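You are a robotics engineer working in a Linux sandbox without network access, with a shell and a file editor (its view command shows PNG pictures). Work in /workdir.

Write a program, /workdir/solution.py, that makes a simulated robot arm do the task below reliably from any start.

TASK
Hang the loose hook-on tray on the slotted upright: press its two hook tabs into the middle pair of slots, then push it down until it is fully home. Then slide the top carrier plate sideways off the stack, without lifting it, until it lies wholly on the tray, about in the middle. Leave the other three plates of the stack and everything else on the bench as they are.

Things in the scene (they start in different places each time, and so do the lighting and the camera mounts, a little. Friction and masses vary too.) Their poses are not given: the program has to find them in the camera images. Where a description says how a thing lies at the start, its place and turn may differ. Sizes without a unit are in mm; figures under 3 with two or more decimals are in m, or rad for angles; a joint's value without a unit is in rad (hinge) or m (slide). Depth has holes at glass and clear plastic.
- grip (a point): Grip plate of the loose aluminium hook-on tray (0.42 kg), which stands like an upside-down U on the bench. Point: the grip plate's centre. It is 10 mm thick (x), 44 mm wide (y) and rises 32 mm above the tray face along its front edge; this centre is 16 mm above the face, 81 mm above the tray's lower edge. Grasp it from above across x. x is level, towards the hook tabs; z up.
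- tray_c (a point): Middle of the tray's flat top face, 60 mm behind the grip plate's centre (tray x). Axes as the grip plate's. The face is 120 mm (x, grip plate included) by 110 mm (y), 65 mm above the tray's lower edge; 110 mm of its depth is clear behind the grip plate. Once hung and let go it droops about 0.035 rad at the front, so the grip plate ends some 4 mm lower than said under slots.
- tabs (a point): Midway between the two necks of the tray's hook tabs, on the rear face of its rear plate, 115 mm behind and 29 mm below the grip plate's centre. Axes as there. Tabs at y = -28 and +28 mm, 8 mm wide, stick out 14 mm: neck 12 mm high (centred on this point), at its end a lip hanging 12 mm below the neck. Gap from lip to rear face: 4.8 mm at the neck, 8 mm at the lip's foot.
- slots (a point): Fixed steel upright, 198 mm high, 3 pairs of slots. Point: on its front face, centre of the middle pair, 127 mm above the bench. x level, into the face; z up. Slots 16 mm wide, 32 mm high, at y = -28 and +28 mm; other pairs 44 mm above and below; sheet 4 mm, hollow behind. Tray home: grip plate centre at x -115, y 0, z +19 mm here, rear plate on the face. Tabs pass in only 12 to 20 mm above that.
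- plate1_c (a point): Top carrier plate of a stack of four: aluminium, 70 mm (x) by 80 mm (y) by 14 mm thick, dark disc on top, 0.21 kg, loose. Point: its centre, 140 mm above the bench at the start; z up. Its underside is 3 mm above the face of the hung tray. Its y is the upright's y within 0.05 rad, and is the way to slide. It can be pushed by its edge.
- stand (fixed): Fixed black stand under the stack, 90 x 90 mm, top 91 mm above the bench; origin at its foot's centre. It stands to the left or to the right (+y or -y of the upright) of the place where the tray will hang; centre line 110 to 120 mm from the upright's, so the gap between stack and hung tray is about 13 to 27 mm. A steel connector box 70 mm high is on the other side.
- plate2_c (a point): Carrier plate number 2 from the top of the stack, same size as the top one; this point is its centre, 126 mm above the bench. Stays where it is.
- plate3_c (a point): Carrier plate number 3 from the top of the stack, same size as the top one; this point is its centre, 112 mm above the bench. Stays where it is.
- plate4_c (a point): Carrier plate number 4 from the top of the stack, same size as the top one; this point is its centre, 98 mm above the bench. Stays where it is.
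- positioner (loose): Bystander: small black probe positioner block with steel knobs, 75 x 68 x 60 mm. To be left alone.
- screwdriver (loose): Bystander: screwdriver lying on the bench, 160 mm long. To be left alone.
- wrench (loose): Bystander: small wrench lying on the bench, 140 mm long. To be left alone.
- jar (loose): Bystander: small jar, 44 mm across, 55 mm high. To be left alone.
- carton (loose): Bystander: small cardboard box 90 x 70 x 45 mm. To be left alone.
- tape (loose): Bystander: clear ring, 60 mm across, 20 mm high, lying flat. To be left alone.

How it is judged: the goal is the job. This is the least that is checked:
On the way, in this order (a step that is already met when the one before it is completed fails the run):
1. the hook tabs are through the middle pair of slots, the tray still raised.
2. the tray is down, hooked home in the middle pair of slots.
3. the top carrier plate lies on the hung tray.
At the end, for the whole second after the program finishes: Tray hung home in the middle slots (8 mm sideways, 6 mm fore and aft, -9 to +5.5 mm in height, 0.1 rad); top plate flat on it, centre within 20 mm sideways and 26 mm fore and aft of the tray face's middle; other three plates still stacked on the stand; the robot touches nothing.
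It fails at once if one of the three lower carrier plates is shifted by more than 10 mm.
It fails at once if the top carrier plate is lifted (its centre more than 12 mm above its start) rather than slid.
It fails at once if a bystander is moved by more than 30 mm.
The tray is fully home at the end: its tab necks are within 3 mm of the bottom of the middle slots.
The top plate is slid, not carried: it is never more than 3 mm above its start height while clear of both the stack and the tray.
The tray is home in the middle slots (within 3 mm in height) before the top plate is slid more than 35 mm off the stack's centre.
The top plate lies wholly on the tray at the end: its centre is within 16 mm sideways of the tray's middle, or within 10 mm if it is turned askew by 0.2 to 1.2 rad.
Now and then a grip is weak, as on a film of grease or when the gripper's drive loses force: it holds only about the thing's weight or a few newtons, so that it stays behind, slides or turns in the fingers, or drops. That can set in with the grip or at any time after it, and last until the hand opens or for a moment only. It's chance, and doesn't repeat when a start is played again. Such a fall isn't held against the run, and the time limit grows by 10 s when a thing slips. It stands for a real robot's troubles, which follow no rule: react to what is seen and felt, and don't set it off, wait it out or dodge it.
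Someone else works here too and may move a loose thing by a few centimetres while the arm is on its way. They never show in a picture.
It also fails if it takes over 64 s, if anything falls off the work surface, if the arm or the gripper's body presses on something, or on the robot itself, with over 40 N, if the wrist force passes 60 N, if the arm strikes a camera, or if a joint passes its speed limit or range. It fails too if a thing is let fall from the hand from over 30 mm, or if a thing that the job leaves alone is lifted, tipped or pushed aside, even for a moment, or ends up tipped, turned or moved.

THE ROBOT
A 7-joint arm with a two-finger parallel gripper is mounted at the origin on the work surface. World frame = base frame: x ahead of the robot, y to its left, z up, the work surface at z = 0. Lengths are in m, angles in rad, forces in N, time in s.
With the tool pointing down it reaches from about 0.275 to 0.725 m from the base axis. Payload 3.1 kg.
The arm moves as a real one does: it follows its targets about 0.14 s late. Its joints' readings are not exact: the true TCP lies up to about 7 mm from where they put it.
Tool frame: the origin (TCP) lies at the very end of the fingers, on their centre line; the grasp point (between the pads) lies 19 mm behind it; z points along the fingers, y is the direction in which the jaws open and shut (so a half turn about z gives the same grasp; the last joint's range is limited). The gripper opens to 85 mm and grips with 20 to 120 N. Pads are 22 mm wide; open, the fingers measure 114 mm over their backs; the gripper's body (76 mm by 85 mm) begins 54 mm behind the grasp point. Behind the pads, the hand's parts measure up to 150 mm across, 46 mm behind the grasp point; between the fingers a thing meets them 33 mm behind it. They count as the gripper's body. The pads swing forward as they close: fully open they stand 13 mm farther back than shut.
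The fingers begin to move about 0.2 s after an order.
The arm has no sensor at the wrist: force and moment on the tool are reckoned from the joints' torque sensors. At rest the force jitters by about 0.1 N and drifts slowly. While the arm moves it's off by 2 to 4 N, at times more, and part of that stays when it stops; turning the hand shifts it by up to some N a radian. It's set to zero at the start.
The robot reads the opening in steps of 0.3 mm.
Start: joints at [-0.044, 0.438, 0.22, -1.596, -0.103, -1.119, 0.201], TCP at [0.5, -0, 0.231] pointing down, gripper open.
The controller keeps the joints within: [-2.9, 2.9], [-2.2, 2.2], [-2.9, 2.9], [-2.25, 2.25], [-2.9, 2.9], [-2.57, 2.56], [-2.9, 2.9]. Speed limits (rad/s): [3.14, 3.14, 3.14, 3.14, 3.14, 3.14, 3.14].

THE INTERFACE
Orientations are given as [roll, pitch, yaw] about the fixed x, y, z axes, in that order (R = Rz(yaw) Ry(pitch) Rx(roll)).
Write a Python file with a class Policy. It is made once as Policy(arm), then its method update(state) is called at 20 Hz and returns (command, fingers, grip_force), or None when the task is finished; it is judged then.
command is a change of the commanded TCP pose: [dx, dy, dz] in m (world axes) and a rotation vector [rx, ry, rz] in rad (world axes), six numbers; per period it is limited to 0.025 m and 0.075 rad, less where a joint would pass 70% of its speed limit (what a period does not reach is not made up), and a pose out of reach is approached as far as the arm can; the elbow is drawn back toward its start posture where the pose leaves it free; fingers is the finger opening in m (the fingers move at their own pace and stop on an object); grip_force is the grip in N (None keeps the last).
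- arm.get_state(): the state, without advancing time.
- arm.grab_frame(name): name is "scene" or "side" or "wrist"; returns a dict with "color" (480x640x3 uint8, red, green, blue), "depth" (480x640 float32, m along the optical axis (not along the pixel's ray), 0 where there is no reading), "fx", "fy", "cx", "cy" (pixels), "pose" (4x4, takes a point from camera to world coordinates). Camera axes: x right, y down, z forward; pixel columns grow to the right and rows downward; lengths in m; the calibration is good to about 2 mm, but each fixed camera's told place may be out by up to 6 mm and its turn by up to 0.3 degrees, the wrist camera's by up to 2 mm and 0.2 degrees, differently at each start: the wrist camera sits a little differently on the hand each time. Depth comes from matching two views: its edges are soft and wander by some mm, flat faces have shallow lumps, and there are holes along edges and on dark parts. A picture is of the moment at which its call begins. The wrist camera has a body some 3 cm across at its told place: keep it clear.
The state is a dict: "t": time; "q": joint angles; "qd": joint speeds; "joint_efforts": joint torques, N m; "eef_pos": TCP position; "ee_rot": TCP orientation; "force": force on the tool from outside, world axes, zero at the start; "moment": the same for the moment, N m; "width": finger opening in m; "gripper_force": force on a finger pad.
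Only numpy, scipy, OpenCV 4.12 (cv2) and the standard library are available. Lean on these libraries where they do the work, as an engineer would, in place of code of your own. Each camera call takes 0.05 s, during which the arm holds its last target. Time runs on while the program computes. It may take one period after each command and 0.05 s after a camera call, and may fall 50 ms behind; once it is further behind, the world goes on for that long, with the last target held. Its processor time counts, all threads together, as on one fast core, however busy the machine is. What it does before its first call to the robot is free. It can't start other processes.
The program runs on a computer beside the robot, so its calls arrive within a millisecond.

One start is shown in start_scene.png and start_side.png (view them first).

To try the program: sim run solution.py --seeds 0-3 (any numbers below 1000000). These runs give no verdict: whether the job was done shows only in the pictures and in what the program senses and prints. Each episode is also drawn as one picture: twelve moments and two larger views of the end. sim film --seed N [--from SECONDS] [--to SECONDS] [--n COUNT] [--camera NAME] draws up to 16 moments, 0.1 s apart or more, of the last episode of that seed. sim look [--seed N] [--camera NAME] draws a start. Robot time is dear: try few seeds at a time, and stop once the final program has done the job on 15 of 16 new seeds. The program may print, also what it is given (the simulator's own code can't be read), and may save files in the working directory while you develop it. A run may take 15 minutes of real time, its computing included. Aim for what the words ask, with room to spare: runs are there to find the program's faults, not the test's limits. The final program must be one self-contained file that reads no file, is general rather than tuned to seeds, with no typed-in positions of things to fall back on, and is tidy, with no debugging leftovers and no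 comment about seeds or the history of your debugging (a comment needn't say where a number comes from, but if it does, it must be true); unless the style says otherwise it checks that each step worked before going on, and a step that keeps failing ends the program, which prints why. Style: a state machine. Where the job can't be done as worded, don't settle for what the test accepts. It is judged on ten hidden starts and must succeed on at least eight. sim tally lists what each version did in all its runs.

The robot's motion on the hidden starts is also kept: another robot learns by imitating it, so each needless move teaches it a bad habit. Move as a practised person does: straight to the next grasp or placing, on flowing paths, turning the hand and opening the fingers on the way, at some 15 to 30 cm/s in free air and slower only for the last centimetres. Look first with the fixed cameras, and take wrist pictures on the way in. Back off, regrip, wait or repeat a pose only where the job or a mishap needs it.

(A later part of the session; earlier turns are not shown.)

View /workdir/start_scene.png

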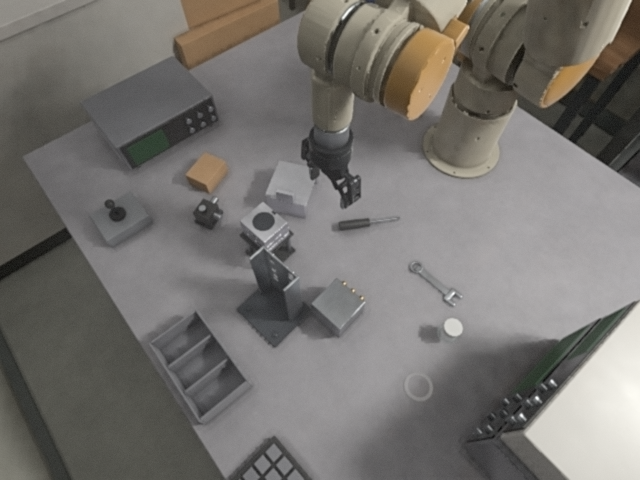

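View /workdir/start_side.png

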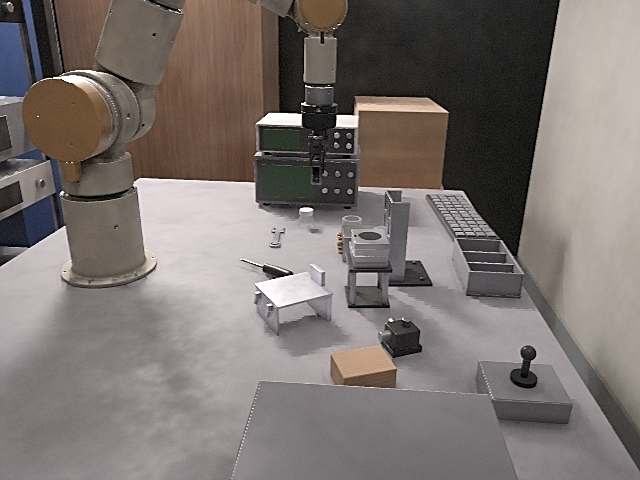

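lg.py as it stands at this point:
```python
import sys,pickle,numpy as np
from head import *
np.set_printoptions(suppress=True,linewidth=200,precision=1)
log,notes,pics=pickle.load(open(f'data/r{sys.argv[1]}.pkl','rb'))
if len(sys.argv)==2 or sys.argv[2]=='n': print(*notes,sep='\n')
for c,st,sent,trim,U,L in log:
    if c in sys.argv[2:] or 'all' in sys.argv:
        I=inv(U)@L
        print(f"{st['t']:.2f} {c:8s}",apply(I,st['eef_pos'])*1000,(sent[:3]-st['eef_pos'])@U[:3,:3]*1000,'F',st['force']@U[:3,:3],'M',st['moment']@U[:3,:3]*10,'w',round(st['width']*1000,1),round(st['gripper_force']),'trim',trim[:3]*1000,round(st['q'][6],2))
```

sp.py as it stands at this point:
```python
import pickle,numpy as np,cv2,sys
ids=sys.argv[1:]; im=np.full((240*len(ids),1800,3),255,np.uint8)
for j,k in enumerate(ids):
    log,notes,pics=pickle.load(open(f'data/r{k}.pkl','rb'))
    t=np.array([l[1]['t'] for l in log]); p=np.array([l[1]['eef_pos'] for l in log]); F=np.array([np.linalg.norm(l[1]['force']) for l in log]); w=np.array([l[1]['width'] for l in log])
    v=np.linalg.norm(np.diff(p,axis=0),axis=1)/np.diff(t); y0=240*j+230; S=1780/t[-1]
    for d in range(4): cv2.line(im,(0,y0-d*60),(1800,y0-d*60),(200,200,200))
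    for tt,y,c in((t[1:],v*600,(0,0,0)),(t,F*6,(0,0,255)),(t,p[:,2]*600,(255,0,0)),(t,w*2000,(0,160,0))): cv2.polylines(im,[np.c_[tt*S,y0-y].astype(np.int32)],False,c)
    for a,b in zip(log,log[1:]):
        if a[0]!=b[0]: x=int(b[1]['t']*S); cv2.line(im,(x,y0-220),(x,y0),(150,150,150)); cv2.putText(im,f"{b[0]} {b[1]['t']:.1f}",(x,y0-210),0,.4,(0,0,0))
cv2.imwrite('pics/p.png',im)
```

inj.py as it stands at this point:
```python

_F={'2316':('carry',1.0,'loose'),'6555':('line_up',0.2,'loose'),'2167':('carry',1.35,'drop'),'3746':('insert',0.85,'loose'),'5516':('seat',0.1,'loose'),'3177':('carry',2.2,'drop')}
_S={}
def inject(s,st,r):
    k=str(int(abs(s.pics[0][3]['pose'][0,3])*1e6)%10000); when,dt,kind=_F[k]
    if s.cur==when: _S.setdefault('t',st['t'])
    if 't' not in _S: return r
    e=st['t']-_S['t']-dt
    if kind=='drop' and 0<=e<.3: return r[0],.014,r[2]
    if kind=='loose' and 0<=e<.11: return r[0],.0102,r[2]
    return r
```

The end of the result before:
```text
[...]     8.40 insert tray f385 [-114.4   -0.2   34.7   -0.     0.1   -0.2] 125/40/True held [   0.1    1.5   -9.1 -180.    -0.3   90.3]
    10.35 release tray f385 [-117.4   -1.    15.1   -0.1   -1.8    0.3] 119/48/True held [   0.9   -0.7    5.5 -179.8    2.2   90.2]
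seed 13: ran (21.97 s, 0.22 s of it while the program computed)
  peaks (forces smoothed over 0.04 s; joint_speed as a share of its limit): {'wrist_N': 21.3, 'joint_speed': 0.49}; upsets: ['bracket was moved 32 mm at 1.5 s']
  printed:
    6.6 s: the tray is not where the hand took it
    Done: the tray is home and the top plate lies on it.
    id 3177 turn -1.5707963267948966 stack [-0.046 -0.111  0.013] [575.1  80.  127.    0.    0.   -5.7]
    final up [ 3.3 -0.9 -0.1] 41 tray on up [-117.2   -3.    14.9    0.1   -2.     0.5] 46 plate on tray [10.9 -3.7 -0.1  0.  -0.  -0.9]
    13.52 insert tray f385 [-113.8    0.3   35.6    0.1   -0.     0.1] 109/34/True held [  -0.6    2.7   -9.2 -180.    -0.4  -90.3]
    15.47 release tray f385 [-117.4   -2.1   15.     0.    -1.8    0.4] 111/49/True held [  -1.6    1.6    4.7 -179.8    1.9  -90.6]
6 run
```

```bash
cd /workdir; export OPENBLAS_NUM_THREADS=1; sed -i "s/0<=e<.11: return r\[0\],.0102/0<=e<.11: return r[0],.0112/; s/'2167':('carry',1.35,'drop')/'2167':('insert',0.55,'loose')/" inj.py; cat dev.py inj.py > devi.py; sim run devi.py --seeds 8-12 | grep -v drawn
```

```text
seed 8: ran (20.84 s, 0.14 s of it while the program computed)
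  peaks (forces smoothed over 0.04 s; joint_speed as a share of its limit): {'wrist_N': 18.66, 'joint_speed': 0.42}; upsets: ['bracket was moved 16 mm at 2.0 s']
  printed:
    5.2 s: the tray is not where the hand took it
    Done: the tray is home and the top plate lies on it.
    id 2316 turn -1.5707963267948966 stack [-0.052  0.113  0.013] [587.2  86.3 127.    0.    0.    7.3]
    final up [ 1.7  0.5 -0.4] 31 tray on up [-117.2   -1.4   14.9   -0.    -1.9    0.1] 46 plate on tray [ 6.8 -1.4  0.1 -0.1 -0.1 -0.3]
    12.44 insert tray f385 [-113.9    0.5   34.5   -0.    -0.1   -0.1] 109/36/True held [  -0.3    0.9   -8.9 -180.    -0.3  -89.8]
    14.34 release tray f385 [-116.4   -0.6   15.     0.    -1.8   -0.2] 112/48/True held [  -1.     1.7    4.3 -179.7    2.2  -89.7]
seed 9: ran (20.42 s, 0.32 s of it while the program computed)
  peaks (forces smoothed over 0.04 s; joint_speed as a share of its limit): {'wrist_N': 23.61, 'joint_speed': 0.46}; upsets: ['bracket was moved 22 mm at 1.4 s']
  printed:
    5.7 s: the tray is not where the hand took it
    Done: the tray is home and the top plate lies on it.
    id 6555 turn 1.5707963267948966 stack [-0.052  0.118  0.013] [686.4 125.8 127.    0.    0.    6.9]
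    final up [ 0.  -0.9 -0.4] 18 tray on up [-118.    -4.6   14.9   -0.2   -1.9    0.5] 49 plate on tray [ 3.6 -1.1  0.2 -0.1 -0.1 -0.5]
    11.92 insert tray f385 [-114.5   -0.7   34.6   -0.     0.1    0.3] 126/41/True held [   0.6    2.1   -8.9 -179.8   -0.1   89.9]
    13.82 release tray f385 [-117.2   -2.9   15.2    0.1   -1.7   -0.1] 124/48/True held [   2.4    1.4    3.6 -179.6    2.5   90.1]
seed 10: ran (14.09 s, 0.09 s of it while the program computed)
  peaks (forces smoothed over 0.04 s; joint_speed as a share of its limit): {'wrist_N': 10.37, 'joint_speed': 0.57}
  printed:
    6.4 s: the tray has shifted in the fingers
    Done: the tray is home and the top plate lies on it.
    id 2167 turn 1.5707963267948966 stack [-0.055 -0.109  0.013] [668.8  57.1 127.    0.    0.   -8.3]
    final up [0.6 0.9 0.4] 45 tray on up [-118.4   -3.1   15.3    0.3   -1.7    0.4] 28 plate on tray [ 4.3  1.3  0.1  0.1 -0.1  1.4]
    6.34 insert tray f385 [-125.5   -0.4   31.3   -0.1   -0.    -0.1] 128/68/True held [   0.4   -0.8   -4.8 -179.9   -0.3   90. ]
    6.44 insert tray f385 [-121.3    0.2   19.6   -0.2   -3.7    0. ] 139/52/True held [  0.8   0.7   7.  180.    3.2  89.9]
    7.64 release tray f385 [-117.    -2.4   15.2    0.    -1.8    0.2] 130/51/True held [   3.2   -1.3   14.7 -179.5    2.1   89.4]
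seed 11: ran (19.17 s, 0.28 s of it while the program computed)
  peaks (forces smoothed over 0.04 s; joint_speed as a share of its limit): {'wrist_N': 23.99, 'joint_speed': 0.54}
  printed:
    4.4 s: the tray is not where the hand took it
    11.8 s: the tray has shifted in the fingers
    Done: the tray is home and the top plate lies on it.
    id 3746 turn 1.5707963267948966 stack [-0.057  0.118  0.013] [549.5 -19.2 127.    0.    0.  -11.5]
    final up [0.  0.2 0.8] 20 tray on up [-120.2    1.5   15.4   -0.1   -2.    -0.4] 46 plate on tray [ 2.3  1.2  0.3 -0.2 -0.1 -0.3]
    11.68 insert tray f385 [-120.3    0.1   31.    -0.1   -0.1   -0.2] 129/50/True held [  0.1   1.4  -4.9 180.    0.1  90.1]
    11.82 insert tray f385 [-118.    -0.4   15.3   -0.    -1.9    0.3] 139/52/True held [   0.     2.2   10.9 -179.9    2.    89.7]
    12.62 release tray f385 [-117.5    0.    15.6    0.    -1.7    0.1] 135/49/True held [   1.4    5.    16.3 -179.7    2.6   89.9]
seed 12: ran (16.1 s, 0.05 s of it while the program computed)
  peaks (forces smoothed over 0.04 s; joint_speed as a share of its limit): {'wrist_N': 18.71, 'joint_speed': 0.52}
  printed:
    8.9 s: the tray has shifted in the fingers
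    Done: the tray is home and the top plate lies on it.
    id 5516 turn 1.5707963267948966 stack [-0.05  -0.107  0.013] [579.8 234.5 127.    0.    0.   -7.6]
    final up [-0.1 -2.2  0.3] 44 tray on up [-117.    -0.6   15.3    0.2   -1.7    0.1] 23 plate on tray [ 5.4  0.   0.2  0.1  0.1 -0. ]
    8.45 insert tray f385 [-114.6   -0.6   34.7   -0.     0.1    0.1] 126/39/True held [  -0.1    1.3   -9.1 -179.9   -0.3   89.9]
    9.60 release tray f385 [-117.5   -0.8   15.    -0.    -1.8    0.3] 128/49/True held [   1.8   -1.8   13.5 -179.5    2.    90. ]
5 run
```

```bash
cd /workdir; export OPENBLAS_NUM_THREADS=1; F='s/\] \[[^]]*\] F/] F/; s/ M \[[^]]*\]//; s/trim.*//'; python3 lg.py 3746 carry set_down find_again | sed -E "$F" | sed -n '8,34p';  python3 lg.py 3746 | sed -n 8,18p; for k in 2316 6555; do echo; python3 lg.py $k set_down | sed -E "$F" | awk 'NR%2'; done; sim film --seed 11 --from 3.8 --to 5.4 --n 12 --camera side
```

```text
4.38 carry    [-172.5 -398.3  -34.5] F [ 1.6 -2.2 -1.1] w 9.5 9 
4.42 set_down [-171.6 -397.6  -26.2] F [ 2.2 -0.1 -0.1] w 7.4 0 
4.53 find_again [-169.8 -398.2   -8.2] F [1.6 2.5 2.1] w 0.0 0 
4.58 find_again [-168.4 -399.2   -2.3] F [2.9 0.  2.4] w 0.0 0 
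4.62 find_again [-168.5 -399.2   -0.4] F [ 2.3 -0.2  2.4] w 0.0 0 
4.67 find_again [-169.6 -398.6   -0.6] F [ 2.5 -0.4  1. ] w 0.0 0 
4.72 find_again [-170.6 -398.2   -0.9] F [3.3 0.1 0.4] w 0.0 0 
4.78 find_again [-170.6 -398.3   -0.6] F [3.1 0.1 1. ] w 5.9 0 
4.83 find_again [-170.4 -398.3   -0.5] F [3.4 0.7 0.8] w 13.2 0 
4.88 find_again [-170.1 -398.3   -0.4] F [3.7 0.8 1. ] w 20.9 0 
4.92 find_again [-170.2 -398.1   -0.1] F [3.5 0.5 1.1] w 28.3 0 
4.97 find_again [-171.6 -397.1    1. ] F [ 3.7 -0.2 -1.6] w 35.7 0 
5.03 find_again [-173.9 -396.7    6.5] F [ 1.8  1.  -2.5] w 43.1 0 
5.08 find_again [-174.7 -397.5   17.1] F [-0.1 -0.8  0. ] w 47.7 0 
5.12 find_again [-174.  -398.1   30.5] F [ 0.1 -0.1 -0.1] w 48.0 0 
5.17 find_again [-172.5 -398.9   44.5] F [ 2.5 -0.2  2. ] w 48.0 0 
5.22 find_again [-171.1 -399.9   56.4] F [ 2.3 -0.1  1.9] w 48.0 0 
7.22 carry    [-169.6 -397.8  -54.7] F [ 2.5 -0.7 -3.3] w 8.3 98 
7.33 carry    [-169.9 -397.6  -54.9] F [1.1 2.1 3.6] w 8.3 100 
7.38 carry    [-169.9 -397.6  -54.9] F [1.2 1.5 5.4] w 8.3 100 
7.42 carry    [-169.9 -397.6  -54.9] F [1.2 0.3 5.5] w 8.3 100 
7.47 carry    [-170.6 -396.7  -54.8] F [ 3.6  0.1 -2.7] w 8.3 99 
7.53 carry    [-173.7 -394.3  -52.8] F [ 1.   1.7 -7.7] w 8.3 98 
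7.58 carry    [-175.4 -393.9  -46.7] F [-0.4 -0.1 -5.5] w 8.3 98 
7.62 carry    [-174.1 -394.7  -38.1] F [ 1.3 -1.7 -3.3] w 8.3 98 
7.67 carry    [-172.2 -394.5  -28.9] F [ 1.7  1.1 -3.3] w 8.3 98 
7.72 carry    [-171.3 -394.3  -19.4] F [ 1.8  0.4 -3.8] w 8.3 98 
3.92 grasp tray f385 [-170.  -399.8  -45.8   -0.1   -0.    10.9] 126/67/True held [  -0.4    1.6   -9.1 -179.9    0.1   90. ]
4.17 carry tray f385 [-170.1 -398.6  -45.7   -0.1    0.1   10.9] 126/65/True held [ -0.4   1.9  -9.3 179.9   0.   90. ]
4.42 carry tray f385 [-170.  -397.7  -16.9   -0.1    0.3   11. ] 0/3/False held [ -0.4   1.5  -9.3 179.9  -0.   90. ]
5.28 find_again tray f385 [-168.8 -397.6  -46.     0.     0.    10.9] 156/89/True held [   4.1    1.2  110.6 -179.7   -0.2   89.8]
5.28 find_again tray f416 [-166.6 -398.6  -46.     0.     0.     8.9] 151/84/True
5.28 find_again tray f509 [-166.1 -407.9  -46.     0.     0.    11.4] 153/70/True
5.78 approach tray f385 [-168.9 -397.7  -46.    -0.    -0.1   10.8] 156/90/True held [  1.2   2.6 113.9 180.    0.1  90. ]
5.97 approach tray f385 [-169.2 -397.7  -45.8    0.     0.1   11. ] 154/89/True held [   2.1   -4.    92.6 -179.8   -0.7   89.7]
6.22 descend tray f385 [-169.6 -397.7  -45.9    0.1    0.    11.2] 144/84/True held [ -0.5  -1.4  50.7 179.9  -0.2  89.5]
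7.22 grasp tray f385 [-168.1 -397.4  -45.7   -0.1    0.    11. ] 127/67/True held [   0.1    1.6   -9.  -180.     0.1   90. ]
7.92 carry tray f385 [-170.7 -391.1   26.2    0.     0.3   10.8] 128/67/True held [   0.3    1.6   -9.  -180.    -0.    90.1]

5.20 set_down [-236.4 -341.    34.8] F [1.6 3.4 0.3] w 5.2 0 

5.72 set_down [-208.1   -2.3   30.6] F [-0.8  0.3 -2.7] w 5.2 0 
picture: /workdir/pics/part_0_11.png
```

```bash
cd /workdir; export OPENBLAS_NUM_THREADS=1; cat > inj.py <<'E'

_F={'2316':('carry',2.45,'drop'),'6555':('line_up',0.3,'fake'),'2167':('carry',0.9,'fake'),'3746':('release',0,'high'),'5516':('push',1.3,'short')}
_S={}
def inject(s,st,r):
    k=str(int(abs(s.pics[0][3]['pose'][0,3])*1e6)%10000); when,dt,kind=_F[k]
    if s.cur==when: _S.setdefault('t',st['t'])
    if 't' not in _S: return r
    e=st['t']-_S['t']-dt
    if kind=='drop' and 0<=e<.3: return r[0],.014,r[2]
    if e>=0 and not _S.get('d'):
        _S['d']=1
        if kind=='fake': s.first_held=s.first_held@pose(0,.007)
        if kind=='short': s.mover.halt()
        if kind=='high': s.hook_error=lambda f=s.hook_error: f()+(.004*Z if s.tries[State.RELEASE]==1 and s.cur=='release' else 0)
    return r
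E
cat dev.py inj.py > devi.py; sim run devi.py --seeds 8-12
```

```text
seed 8: ran (21.53 s, 0.18 s of it while the program computed)
  peaks (forces smoothed over 0.04 s; joint_speed as a share of its limit): {'wrist_N': 20.84, 'joint_speed': 0.36}; upsets: ['bracket was moved 16 mm at 2.0 s']
  printed:
    7.0 s: the tray is not where the hand took it
    Done: the tray is home and the top plate lies on it.
    id 2316 turn -1.5707963267948966 stack [-0.052  0.113  0.013] [587.4  86.3 127.    0.    0.    7.3]
    final up [ 1.2  0.3 -0.2] 20 tray on up [-116.6   -0.4   15.2   -0.2   -1.7   -0. ] 46 plate on tray [ 6.8 -1.5  0.1 -0.1 -0.1 -0.1]
    13.18 insert tray f385 [-113.6    0.6   34.7   -0.1    0.2   -0.1] 110/35/True held [  1.2   0.9  -9.  179.8  -0.3 -90. ]
    15.03 release tray f385 [-116.6   -0.5   15.    -0.    -1.8   -0.2] 114/46/True held [  0.9   0.7   4.2 180.    2.2 -89.9]
seed 9: ran (26.8 s, 0.2 s of it while the program computed)
  peaks (forces smoothed over 0.04 s; joint_speed as a share of its limit): {'wrist_N': 19.66, 'joint_speed': 0.46}; upsets: ['bracket was moved 22 mm at 1.3 s']
  printed:
    5.8 s: the tray has shifted in the fingers
    Done: the tray is home and the top plate lies on it.
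    id 6555 turn 1.5707963267948966 stack [-0.052  0.118  0.013] [686.4 125.9 127.    0.    0.    7.2]
    final up [-0.  -0.7 -0.7] 18 tray on up [-118.5   -2.9   15.    -0.2   -1.9    0.3] 48 plate on tray [ 3.8 -1.1  0.2 -0.1 -0.2  0.1]
    18.25 insert tray f385 [-114.4   -1.4   35.     0.     0.1    0.1] 125/40/True held [  -0.4    2.2   -8.6 -179.9   -0.1   89.9]
    20.25 release tray f385 [-117.3   -0.6   15.2    0.    -1.7   -0.4] 124/47/True held [   2.1    1.7    3.9 -179.7    2.5   89.8]
seed 10: ran (22.48 s, 0.18 s of it while the program computed)
  peaks (forces smoothed over 0.04 s; joint_speed as a share of its limit): {'wrist_N': 25.81, 'joint_speed': 0.57}
  printed:
    3.8 s: the tray has shifted in the fingers
    Done: the tray is home and the top plate lies on it.
    id 2167 turn 1.5707963267948966 stack [-0.055 -0.109  0.013] [669.   57.5 127.    0.    0.   -8.4]
    final up [0.3 0.6 0.2] 45 tray on up [-118.    -3.1   16.     0.2   -1.3    0.3] 31 plate on tray [ 4.1  1.5  0.2 -0.   0.1  1.4]
    14.18 insert tray f385 [-114.4   -0.8   34.8    0.     0.1   -0. ] 126/42/True held [  -0.1    0.4   -8.5 -179.9   -0.4   90. ]
    16.03 release tray f385 [-117.5   -3.    15.    -0.    -1.9    0.2] 125/48/True held [   1.9   -1.5    5.  -179.7    2.4   89.6]
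seed 11: ran (19.6 s, 0.05 s of it while the program computed)
  peaks (forces smoothed over 0.04 s; joint_speed as a share of its limit): {'wrist_N': 25.97, 'joint_speed': 0.54}
  printed:
    10.4 s: the tray hangs, but not fully down
    Done: the tray is home and the top plate lies on it.
    id 3746 turn 1.5707963267948966 stack [-0.057  0.118  0.013] [549.6 -18.7 127.    0.    0.  -11.2]
    final up [ 0.  -0.6  0.5] 20 tray on up [-119.9    1.2   15.4    0.    -1.9   -0.6] 47 plate on tray [ 2.9  1.1  0.3 -0.1 -0.  -0.4]
    8.55 insert tray f385 [-115.1   -0.8   34.7   -0.     0.1   -0.1] 126/41/True held [  -0.6    2.    -9.1 -179.8    0.    89.9]
    10.40 release tray f385 [-117.6   -0.8   15.5    0.    -1.8    0.1] 125/49/True held [   0.9    1.     5.8 -179.5    2.7   89.6]
    13.00 release tray f385 [-117.7   -0.8   15.5    0.    -1.8   -0. ] 128/49/True held [   1.3    5.8    1.9 -179.4    0.9   90.2]
seed 12: ran (19.65 s)
  peaks (forces smoothed over 0.04 s; joint_speed as a share of its limit): {'wrist_N': 38.13, 'joint_speed': 0.52}
  printed:
    15.4 s: the plate is short of the tray's middle
    Done: the tray is home and the top plate lies on it.
    id 5516 turn 1.5707963267948966 stack [-0.05  -0.107  0.013] [579.7 234.5 127.    0.    0.   -7.8]
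    final up [ 0.  -2.   0.4] 45 tray on up [-117.1   -1.5   16.1    0.2   -1.2    0.4] 43 plate on tray [-0.5 -3.5  0.2 -0.   0.2  2.1]
    8.40 insert tray f385 [-114.4   -0.2   34.7   -0.     0.1   -0.2] 125/40/True held [   0.1    1.5   -9.1 -180.    -0.3   90.3]
    10.30 release tray f385 [-117.5   -1.    15.1   -0.    -1.8    0.2] 120/48/True held [   1.2   -0.5    4.8 -179.6    2.4   90.2]
seed 8 drawn, picture: /workdir/pics/film_52_8.png
seed 9 drawn, picture: /workdir/pics/film_52_9.png
seed 10 drawn, picture: /workdir/pics/film_52_10.png
seed 11 drawn, picture: /workdir/pics/film_52_11.png
seed 12 drawn, picture: /workdir/pics/film_52_12.png
5 run
```

```bash
cd /workdir; export OPENBLAS_NUM_THREADS=1; F='s/ M \[[^]]*\]//; s/trim.*//'; python3 lg.py 5516 | tail -8; python3 lg.py 5516 withdraw reach_plate push | sed -E "$F" | awk '$1>15.3' | awk 'NR%2'; python3 lg.py 2316 | grep -A5 find_again | head; python3 lg.py 2167 set_down | sed -E "$F" | awk 'NR%5==0'
```

View /workdir/pics/film_52_8.png

```text
8.40 insert tray f385 [-114.4   -0.2   34.7   -0.     0.1   -0.2] 125/40/True held [   0.1    1.5   -9.1 -180.    -0.3   90.3]
8.40 insert up f385 [-0.1  0.7  0.   0.   0.  -0.2] 35/63/True
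9.65 seat tray f385 [-114.7   -0.9   18.9   -0.1    0.     0.3] 125/45/True held [  -0.2    1.2   -9.2 -180.     0.2   90. ]
10.30 release tray f385 [-117.5   -1.    15.1   -0.    -1.8    0.2] 120/48/True held [   1.2   -0.5    4.8 -179.6    2.4   90.2]
11.95 reach_plate plate f385 [ -46.9 -112.6   13.    -0.    -0.2   -0.2] 105/60/True held [  17.1  -44.6   37.6 -179.8    0.2    9.4]
15.40 withdraw plate f385 [-55.5 -42.9  11.2  -4.1  -1.6  -1.3] 101/45/True held [  1.7 -50.8  35.7 176.    1.9   1. ]
15.85 reach_plate plate f385 [-55.5 -43.2  11.2  -4.2  -1.7  -1.4] 108/55/True held [  2.1 -72.9  34.4 176.1   2.2   1. ]
18.25 withdraw plate f385 [-62.7  -4.2   8.   -0.1  -1.7   2.4] 92/43/True held [ -5.8 -50.6  41.  179.9   1.5  -2.4]
15.35 withdraw [-57.7 -93.5  44.2] [2.5 4.8 6. ] F [-1.8 -1.4  0.5] w 0.0 0 
15.50 reach_plate [-57.7 -94.3  48. ] [ 2.2 -0.6  1.4] F [-1.9  1.4 -0.3] w 0.0 0 
15.60 reach_plate [-57.1 -94.9  48.2] [  1.6 -11.7  -0.4] F [-2.4  2.9 -0.3] w 0.0 0 
15.70 reach_plate [ -57.3 -102.    48.2] [  1.7 -10.9  -1.2] F [-2.8  1.5  1.3] w 0.0 0 
15.80 reach_plate [ -57.8 -111.8   46.4] [ 2.2 -1.1  0.6] F [-2.9  0.1 -0.6] w 0.0 0 
15.95 reach_plate [ -57.3 -118.1   45.9] [1.7 5.1 1. ] F [-4.4 -0.1 -1.6] w 0.0 0 
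16.05 reach_plate [ -57.  -118.2   46. ] [ 1.3  5.1 -2.1] F [-4.3  0.  -1.6] w 0.0 0 
16.15 reach_plate [ -56.6 -118.7   45.6] [ 0.7  5.5 -9.1] F [-4.3 -0.5 -0.6] w 0.0 0 
16.25 reach_plate [ -55.7 -116.8   43.8] [ -0.1   3.7 -16.7] F [-2.8 -0.3  0.6] w 0.0 0 
16.35 reach_plate [ -54.9 -115.8   37.4] [ -0.9   2.7 -19. ] F [-1.8 -0.5  1.7] w 0.0 0 
16.45 reach_plate [ -56.  -116.1   26.1] [  0.4   2.9 -13.3] F [-2.9  1.1  0.2] w 0.0 0 
16.55 push     [ -56.9 -116.3   16.5] [ 1.3  5.1 -4.6] F [-2.2 -0.   0.2] w 0.0 0 
16.65 push     [ -57.1 -116.    11.6] [ 1.4 10.   0.1] F [-3.   0.5 -0. ] w 0.0 0 
16.75 push     [ -56.6 -114.8   10.7] [ 0.6 16.4  0.7] F [-2.1  0.3  1. ] w 0.0 0 
16.85 push     [ -57.5 -110.3    9.6] [ 1.2 21.   1.5] F [-3.1 -1.3  0.9] w 0.0 0 
16.95 push     [-55.9 -99.2   9.9] [-0.7 19.9  0.8] F [-1.3 -0.2  0.9] w 0.0 0 
17.05 push     [-56.5 -88.8   9.9] [-0.4 19.3  0.4] F [-2.7 -1.6  0.2] w -0.0 0 
17.15 push     [-57.2 -78.4   9.5] [-0.  17.6  0.5] F [-2.1 -3.4 -1. ] w -0.0 2 
17.25 push     [-57.7 -68.8   9.1] [ 0.3 14.9  0.6] F [-3.5 -0.3 -1.5] w -0.0 0 
17.35 push     [-58.  -60.3   8.8] [ 0.5 10.6  0.7] F [-3.3  0.1 -1.1] w -0.0 0 
17.45 push     [-58.3 -53.9   8.6] [0.7 5.2 0.9] F [-3.7 -0.4 -0.1] w -0.0 0 
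17.55 withdraw [-58.4 -50.4   8.5] [0.8 1.2 1. ] F [-2.3 -0.6 -0.2] w -0.0 0 
17.65 withdraw [-58.3 -49.9   8.6] [ 0.8 -1.8  2. ] F [-2.6 -1.1  0.1] w -0.0 0 
17.75 withdraw [-58.4 -49.5   8.6] [ 0.8 -4.8  9.6] F [-2.8 -1.4 -0.1] w -0.0 0 
17.85 withdraw [-59.8 -50.2   9.1] [ 2.2 -4.5 20.4] F [-3.6 -0.1 -1.5] w 0.0 0 
17.95 withdraw [-60.4 -54.5  17. ] [ 2.8 -0.2 23.9] F [-3.6  0.2 -0.3] w 0.0 0 
18.05 withdraw [-59.  -56.2  30.1] [ 1.2  1.4 18.3] F [-3.   0.2  0.4] w 0.0 0 
18.15 withdraw [-57.4 -55.1  42.4] [-0.5  0.4  7.1] F [-2.4  0.1 -0.4] w 0.0 0 
18.25 withdraw [-57.1 -54.9  49. ] [-0.9  0.3  0.7] F [-3.7  1.   0.3] w 0.0 0 
7.75 find_again tray f385 [-275.2   40.   -46.     0.     0.    -5.6] 38/30/True held [-41.   59.  106.6 179.6  -0.1 -84.4]
7.75 find_again tray f416 [-266.7   40.2  -46.     0.     0.    -5. ] 75/82/True
7.75 find_again tray f509 [-271.4   39.2  -46.     0.     0.    -3.9] 81/25/True
8.38 approach tray f385 [-275.6   40.4  -43.    -3.9    0.    -4.1] 153/80/True held [-19.7  40.7 106.3 175.8  -0.4 -88.6]
8.58 approach tray f385 [-275.9   39.4  -42.9   -3.9    0.1   -3.9] 149/80/True held [  0.1  18.1  75.7 176.   -0.6 -90.6]
8.83 descend tray f385 [-276.2   39.2  -42.9   -4.     0.1   -4.1] 142/79/True held [  3.5   5.   50.9 178.7  -0.2 -90.2]
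9.83 grasp tray f385 [-277.1   39.3  -43.1   -3.7    0.1   -4. ] 108/43/True held [   1.1    1.1   -9.  -179.9   -0.   -89.9]
10.28 carry tray f385 [-283.3   37.7  -19.1   -4.     1.    -4. ] 110/43/True held [  1.2   1.3  -8.9 179.9  -0.2 -90.1]
4.00 set_down [-263.  -162.8   35.7] [  6.1 -38.9  10.4] F [ 1.1  0.2 -5.8] w 8.3 98 
4.25 set_down [-250.9 -219.1   49.7] [ 12.6 -49.8  -2.3] F [-0.7 -0.6 -2.6] w 8.3 98 
4.50 set_down [-234.2 -276.8   48.8] [ 1.9 -8.7 -8.7] F [ 0.6 -4.5 -4.1] w 8.3 98 
4.75 set_down [-229.9 -285.3   36.9] [ -3.1  -0.1 -20. ] F [-0.5 -2.5 -4.9] w 8.3 98 
5.00 set_down [-233.1 -286.1    9.7] [ -0.3   0.9 -18.9] F [-0.7 -1.1 -5.3] w 8.3 98 
5.25 set_down [-233.6 -285.2  -14.7] [ -0.    0.  -10.7] F [-1.2 -1.9 -5.1] w 8.3 98 
5.50 set_down [-233.5 -285.1  -26.7] [ 0.  -0.1 -4.2] F [-0.3 -0.5 -4.4] w 8.3 98 
5.75 set_down [-233.2 -285.3  -31.7] [-0.3  0.1 -4.2] F [-2.  -1.6 -3.5] w 8.3 98 
6.00 set_down [-233.4 -285.2  -37. ] [-0.1  0.  -4. ] F [-0.6 -0.6 -4.7] w 8.3 98 
6.25 set_down [-233.5 -285.2  -42. ] [-0.1  0.  -3.9] F [-1.2  0.1 -5.2] w 8.3 98 
6.50 set_down [-233.5 -285.2  -47. ] [-0.1  0.  -3.9] F [-1.4 -0.2 -3.5] w 8.3 98 
6.75 set_down [-233.5 -285.2  -52. ] [-0.   0.  -2.9] F [-0.7 -0.4 -3.4] w 8.3 98
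```

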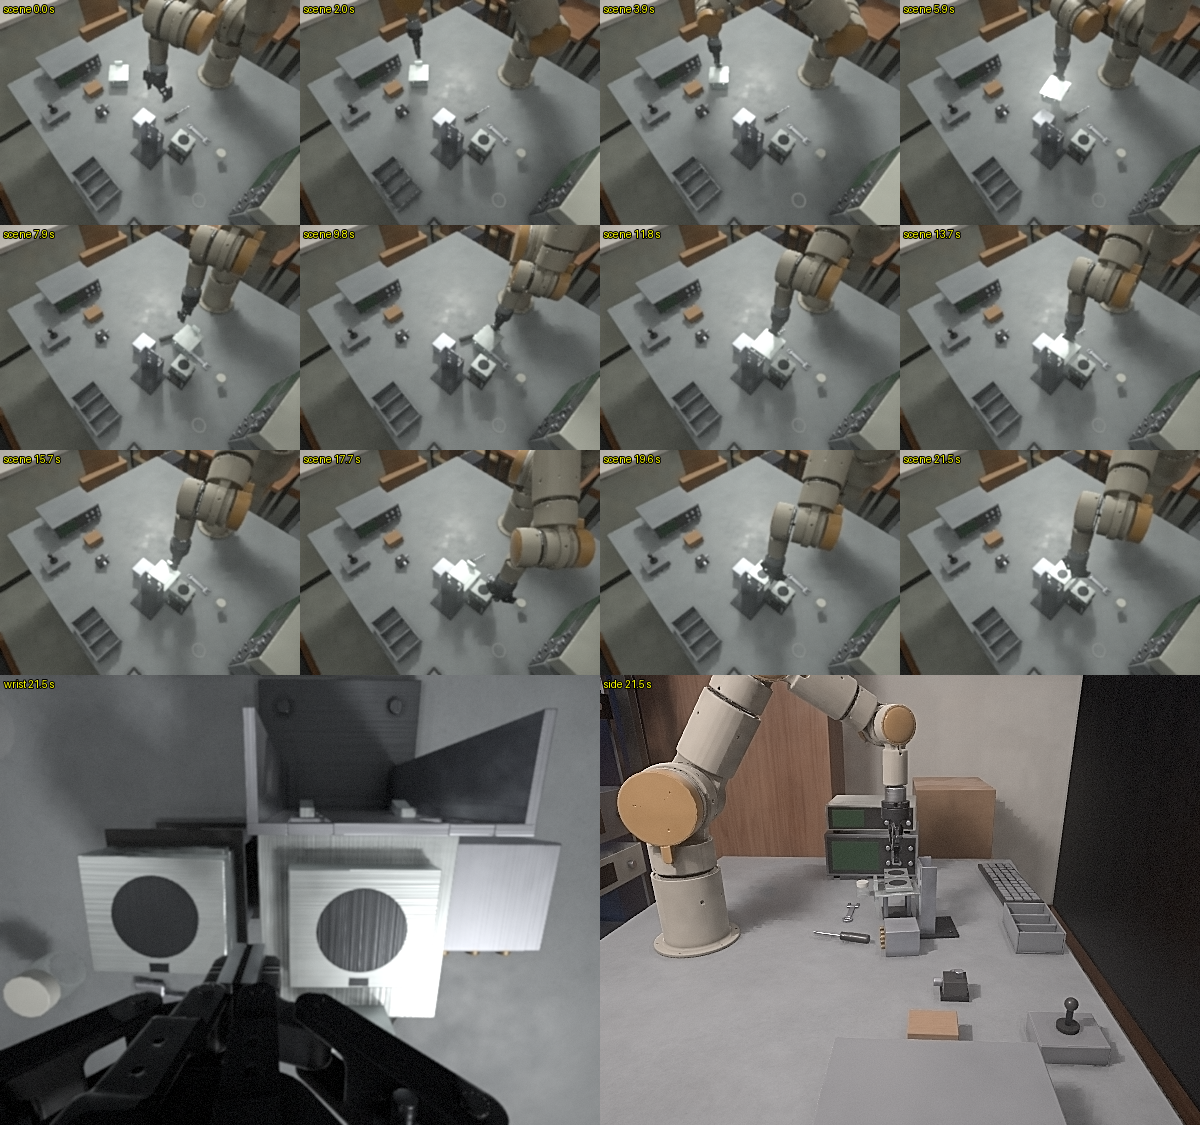

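```bash
cd /workdir; export OPENBLAS_NUM_THREADS=1; F='s/ M \[[^]]*\]//; s/trim.*//'; python3 sp.py 5516 3746 2167 6555; python3 lg.py 5516 insert seat release | sed -E "$F" | awk '$1>8' | awk 'NR%2'
```

View /workdir/pics/p.png

```text
8.05 insert   [-122.1   -0.    26. ] [ 3.3  0.1 -0.2] F [-1.4 -1.9 -2.9] w 8.0 99 
8.15 insert   [-120.1   -0.    26. ] [ 3.3  0.1 -0.2] F [-1.5 -1.9 -3.3] w 8.0 99 
8.25 insert   [-118.1   -0.    26. ] [ 3.3  0.1 -0.2] F [-1.4 -1.4 -4. ] w 8.0 99 
8.35 insert   [-116.1   -0.    26. ] [ 1.7  0.1 -0.2] F [-2.  -1.6 -3.5] w 8.0 99 
8.50 seat     [-115.7   -1.3   25.1] [ 1.6  0.3 -1.1] F [-8.3 -1.6 -3.7] w 8.0 99 
8.60 seat     [-115.7   -1.3   24.8] [ 1.6  0.2 -2.4] F [-7.9 -1.2 -3.4] w 8.0 99 
8.70 seat     [-115.7   -1.6   23.9] [ 1.6  0.6 -3. ] F [-6.7 -0.9 -3.5] w 8.0 99 
8.80 seat     [-115.7   -1.8   22.6] [ 1.6  0.7 -3.4] F [-7.4 -1.4 -3.3] w 8.0 99 
8.90 seat     [-115.7   -1.1   21.2] [ 1.6  0.1 -3.6] F [-10.8  -1.2  -2.9] w 8.0 99 
9.00 seat     [-115.6   -0.6   19.8] [ 1.6 -0.5 -3.8] F [-12.   -1.   -1.9] w 8.0 100 
9.10 seat     [-115.7   -0.2   18.2] [ 1.6 -0.9 -3.8] F [-11.6  -0.6  -0.7] w 8.0 100 
9.20 seat     [-115.6   -0.    16.5] [ 1.6 -1.  -3.7] F [-11.4  -0.9  -0.4] w 8.0 99 
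9.30 seat     [-115.6   -0.1   14.9] [ 1.6 -0.9 -3.6] F [-11.9  -0.5  -0.3] w 8.0 99 
9.40 seat     [-115.6   -0.4   13.2] [ 1.6 -0.6 -3.6] F [-12.6  -1.1  -0.6] w 8.0 100 
9.50 seat     [-115.6   -0.6   11.5] [ 1.6 -0.4 -3.5] F [-12.8  -1.9  -0.3] w 8.0 100 
9.60 seat     [-115.8   -0.7   10. ] [ 1.8 -0.3 -2.1] F [-16.3  -1.7   3.9] w 8.0 100 
9.75 release  [-116.    -0.8    9.6] [0.  0.  0.1] F [-21.6  -1.3  16.4] w 8.0 102 
9.85 release  [-116.    -0.8    9.6] [0.  0.  0.1] F [-19.5  -0.5  14.1] w 8.0 102 
9.95 release  [-114.8   -1.4    9.6] [-1.2  0.6  0.1] F [-2.1 -1.4  1.1] w 13.9 1 
10.05 release  [-113.6   -0.9   10.5] [-2.4  0.1  4.4] F [-0.8 -0.5  1.3] w 28.6 0 
10.15 release  [-114.2   -2.1   10.5] [-1.7  1.3 16.3] F [-1.  -0.6 -0.6] w 29.9 0 
10.25 release  [-116.8   -3.2   14. ] [ 0.7  2.3 26.1] F [-1.2  0.3 -3.1] w 29.9 0
```

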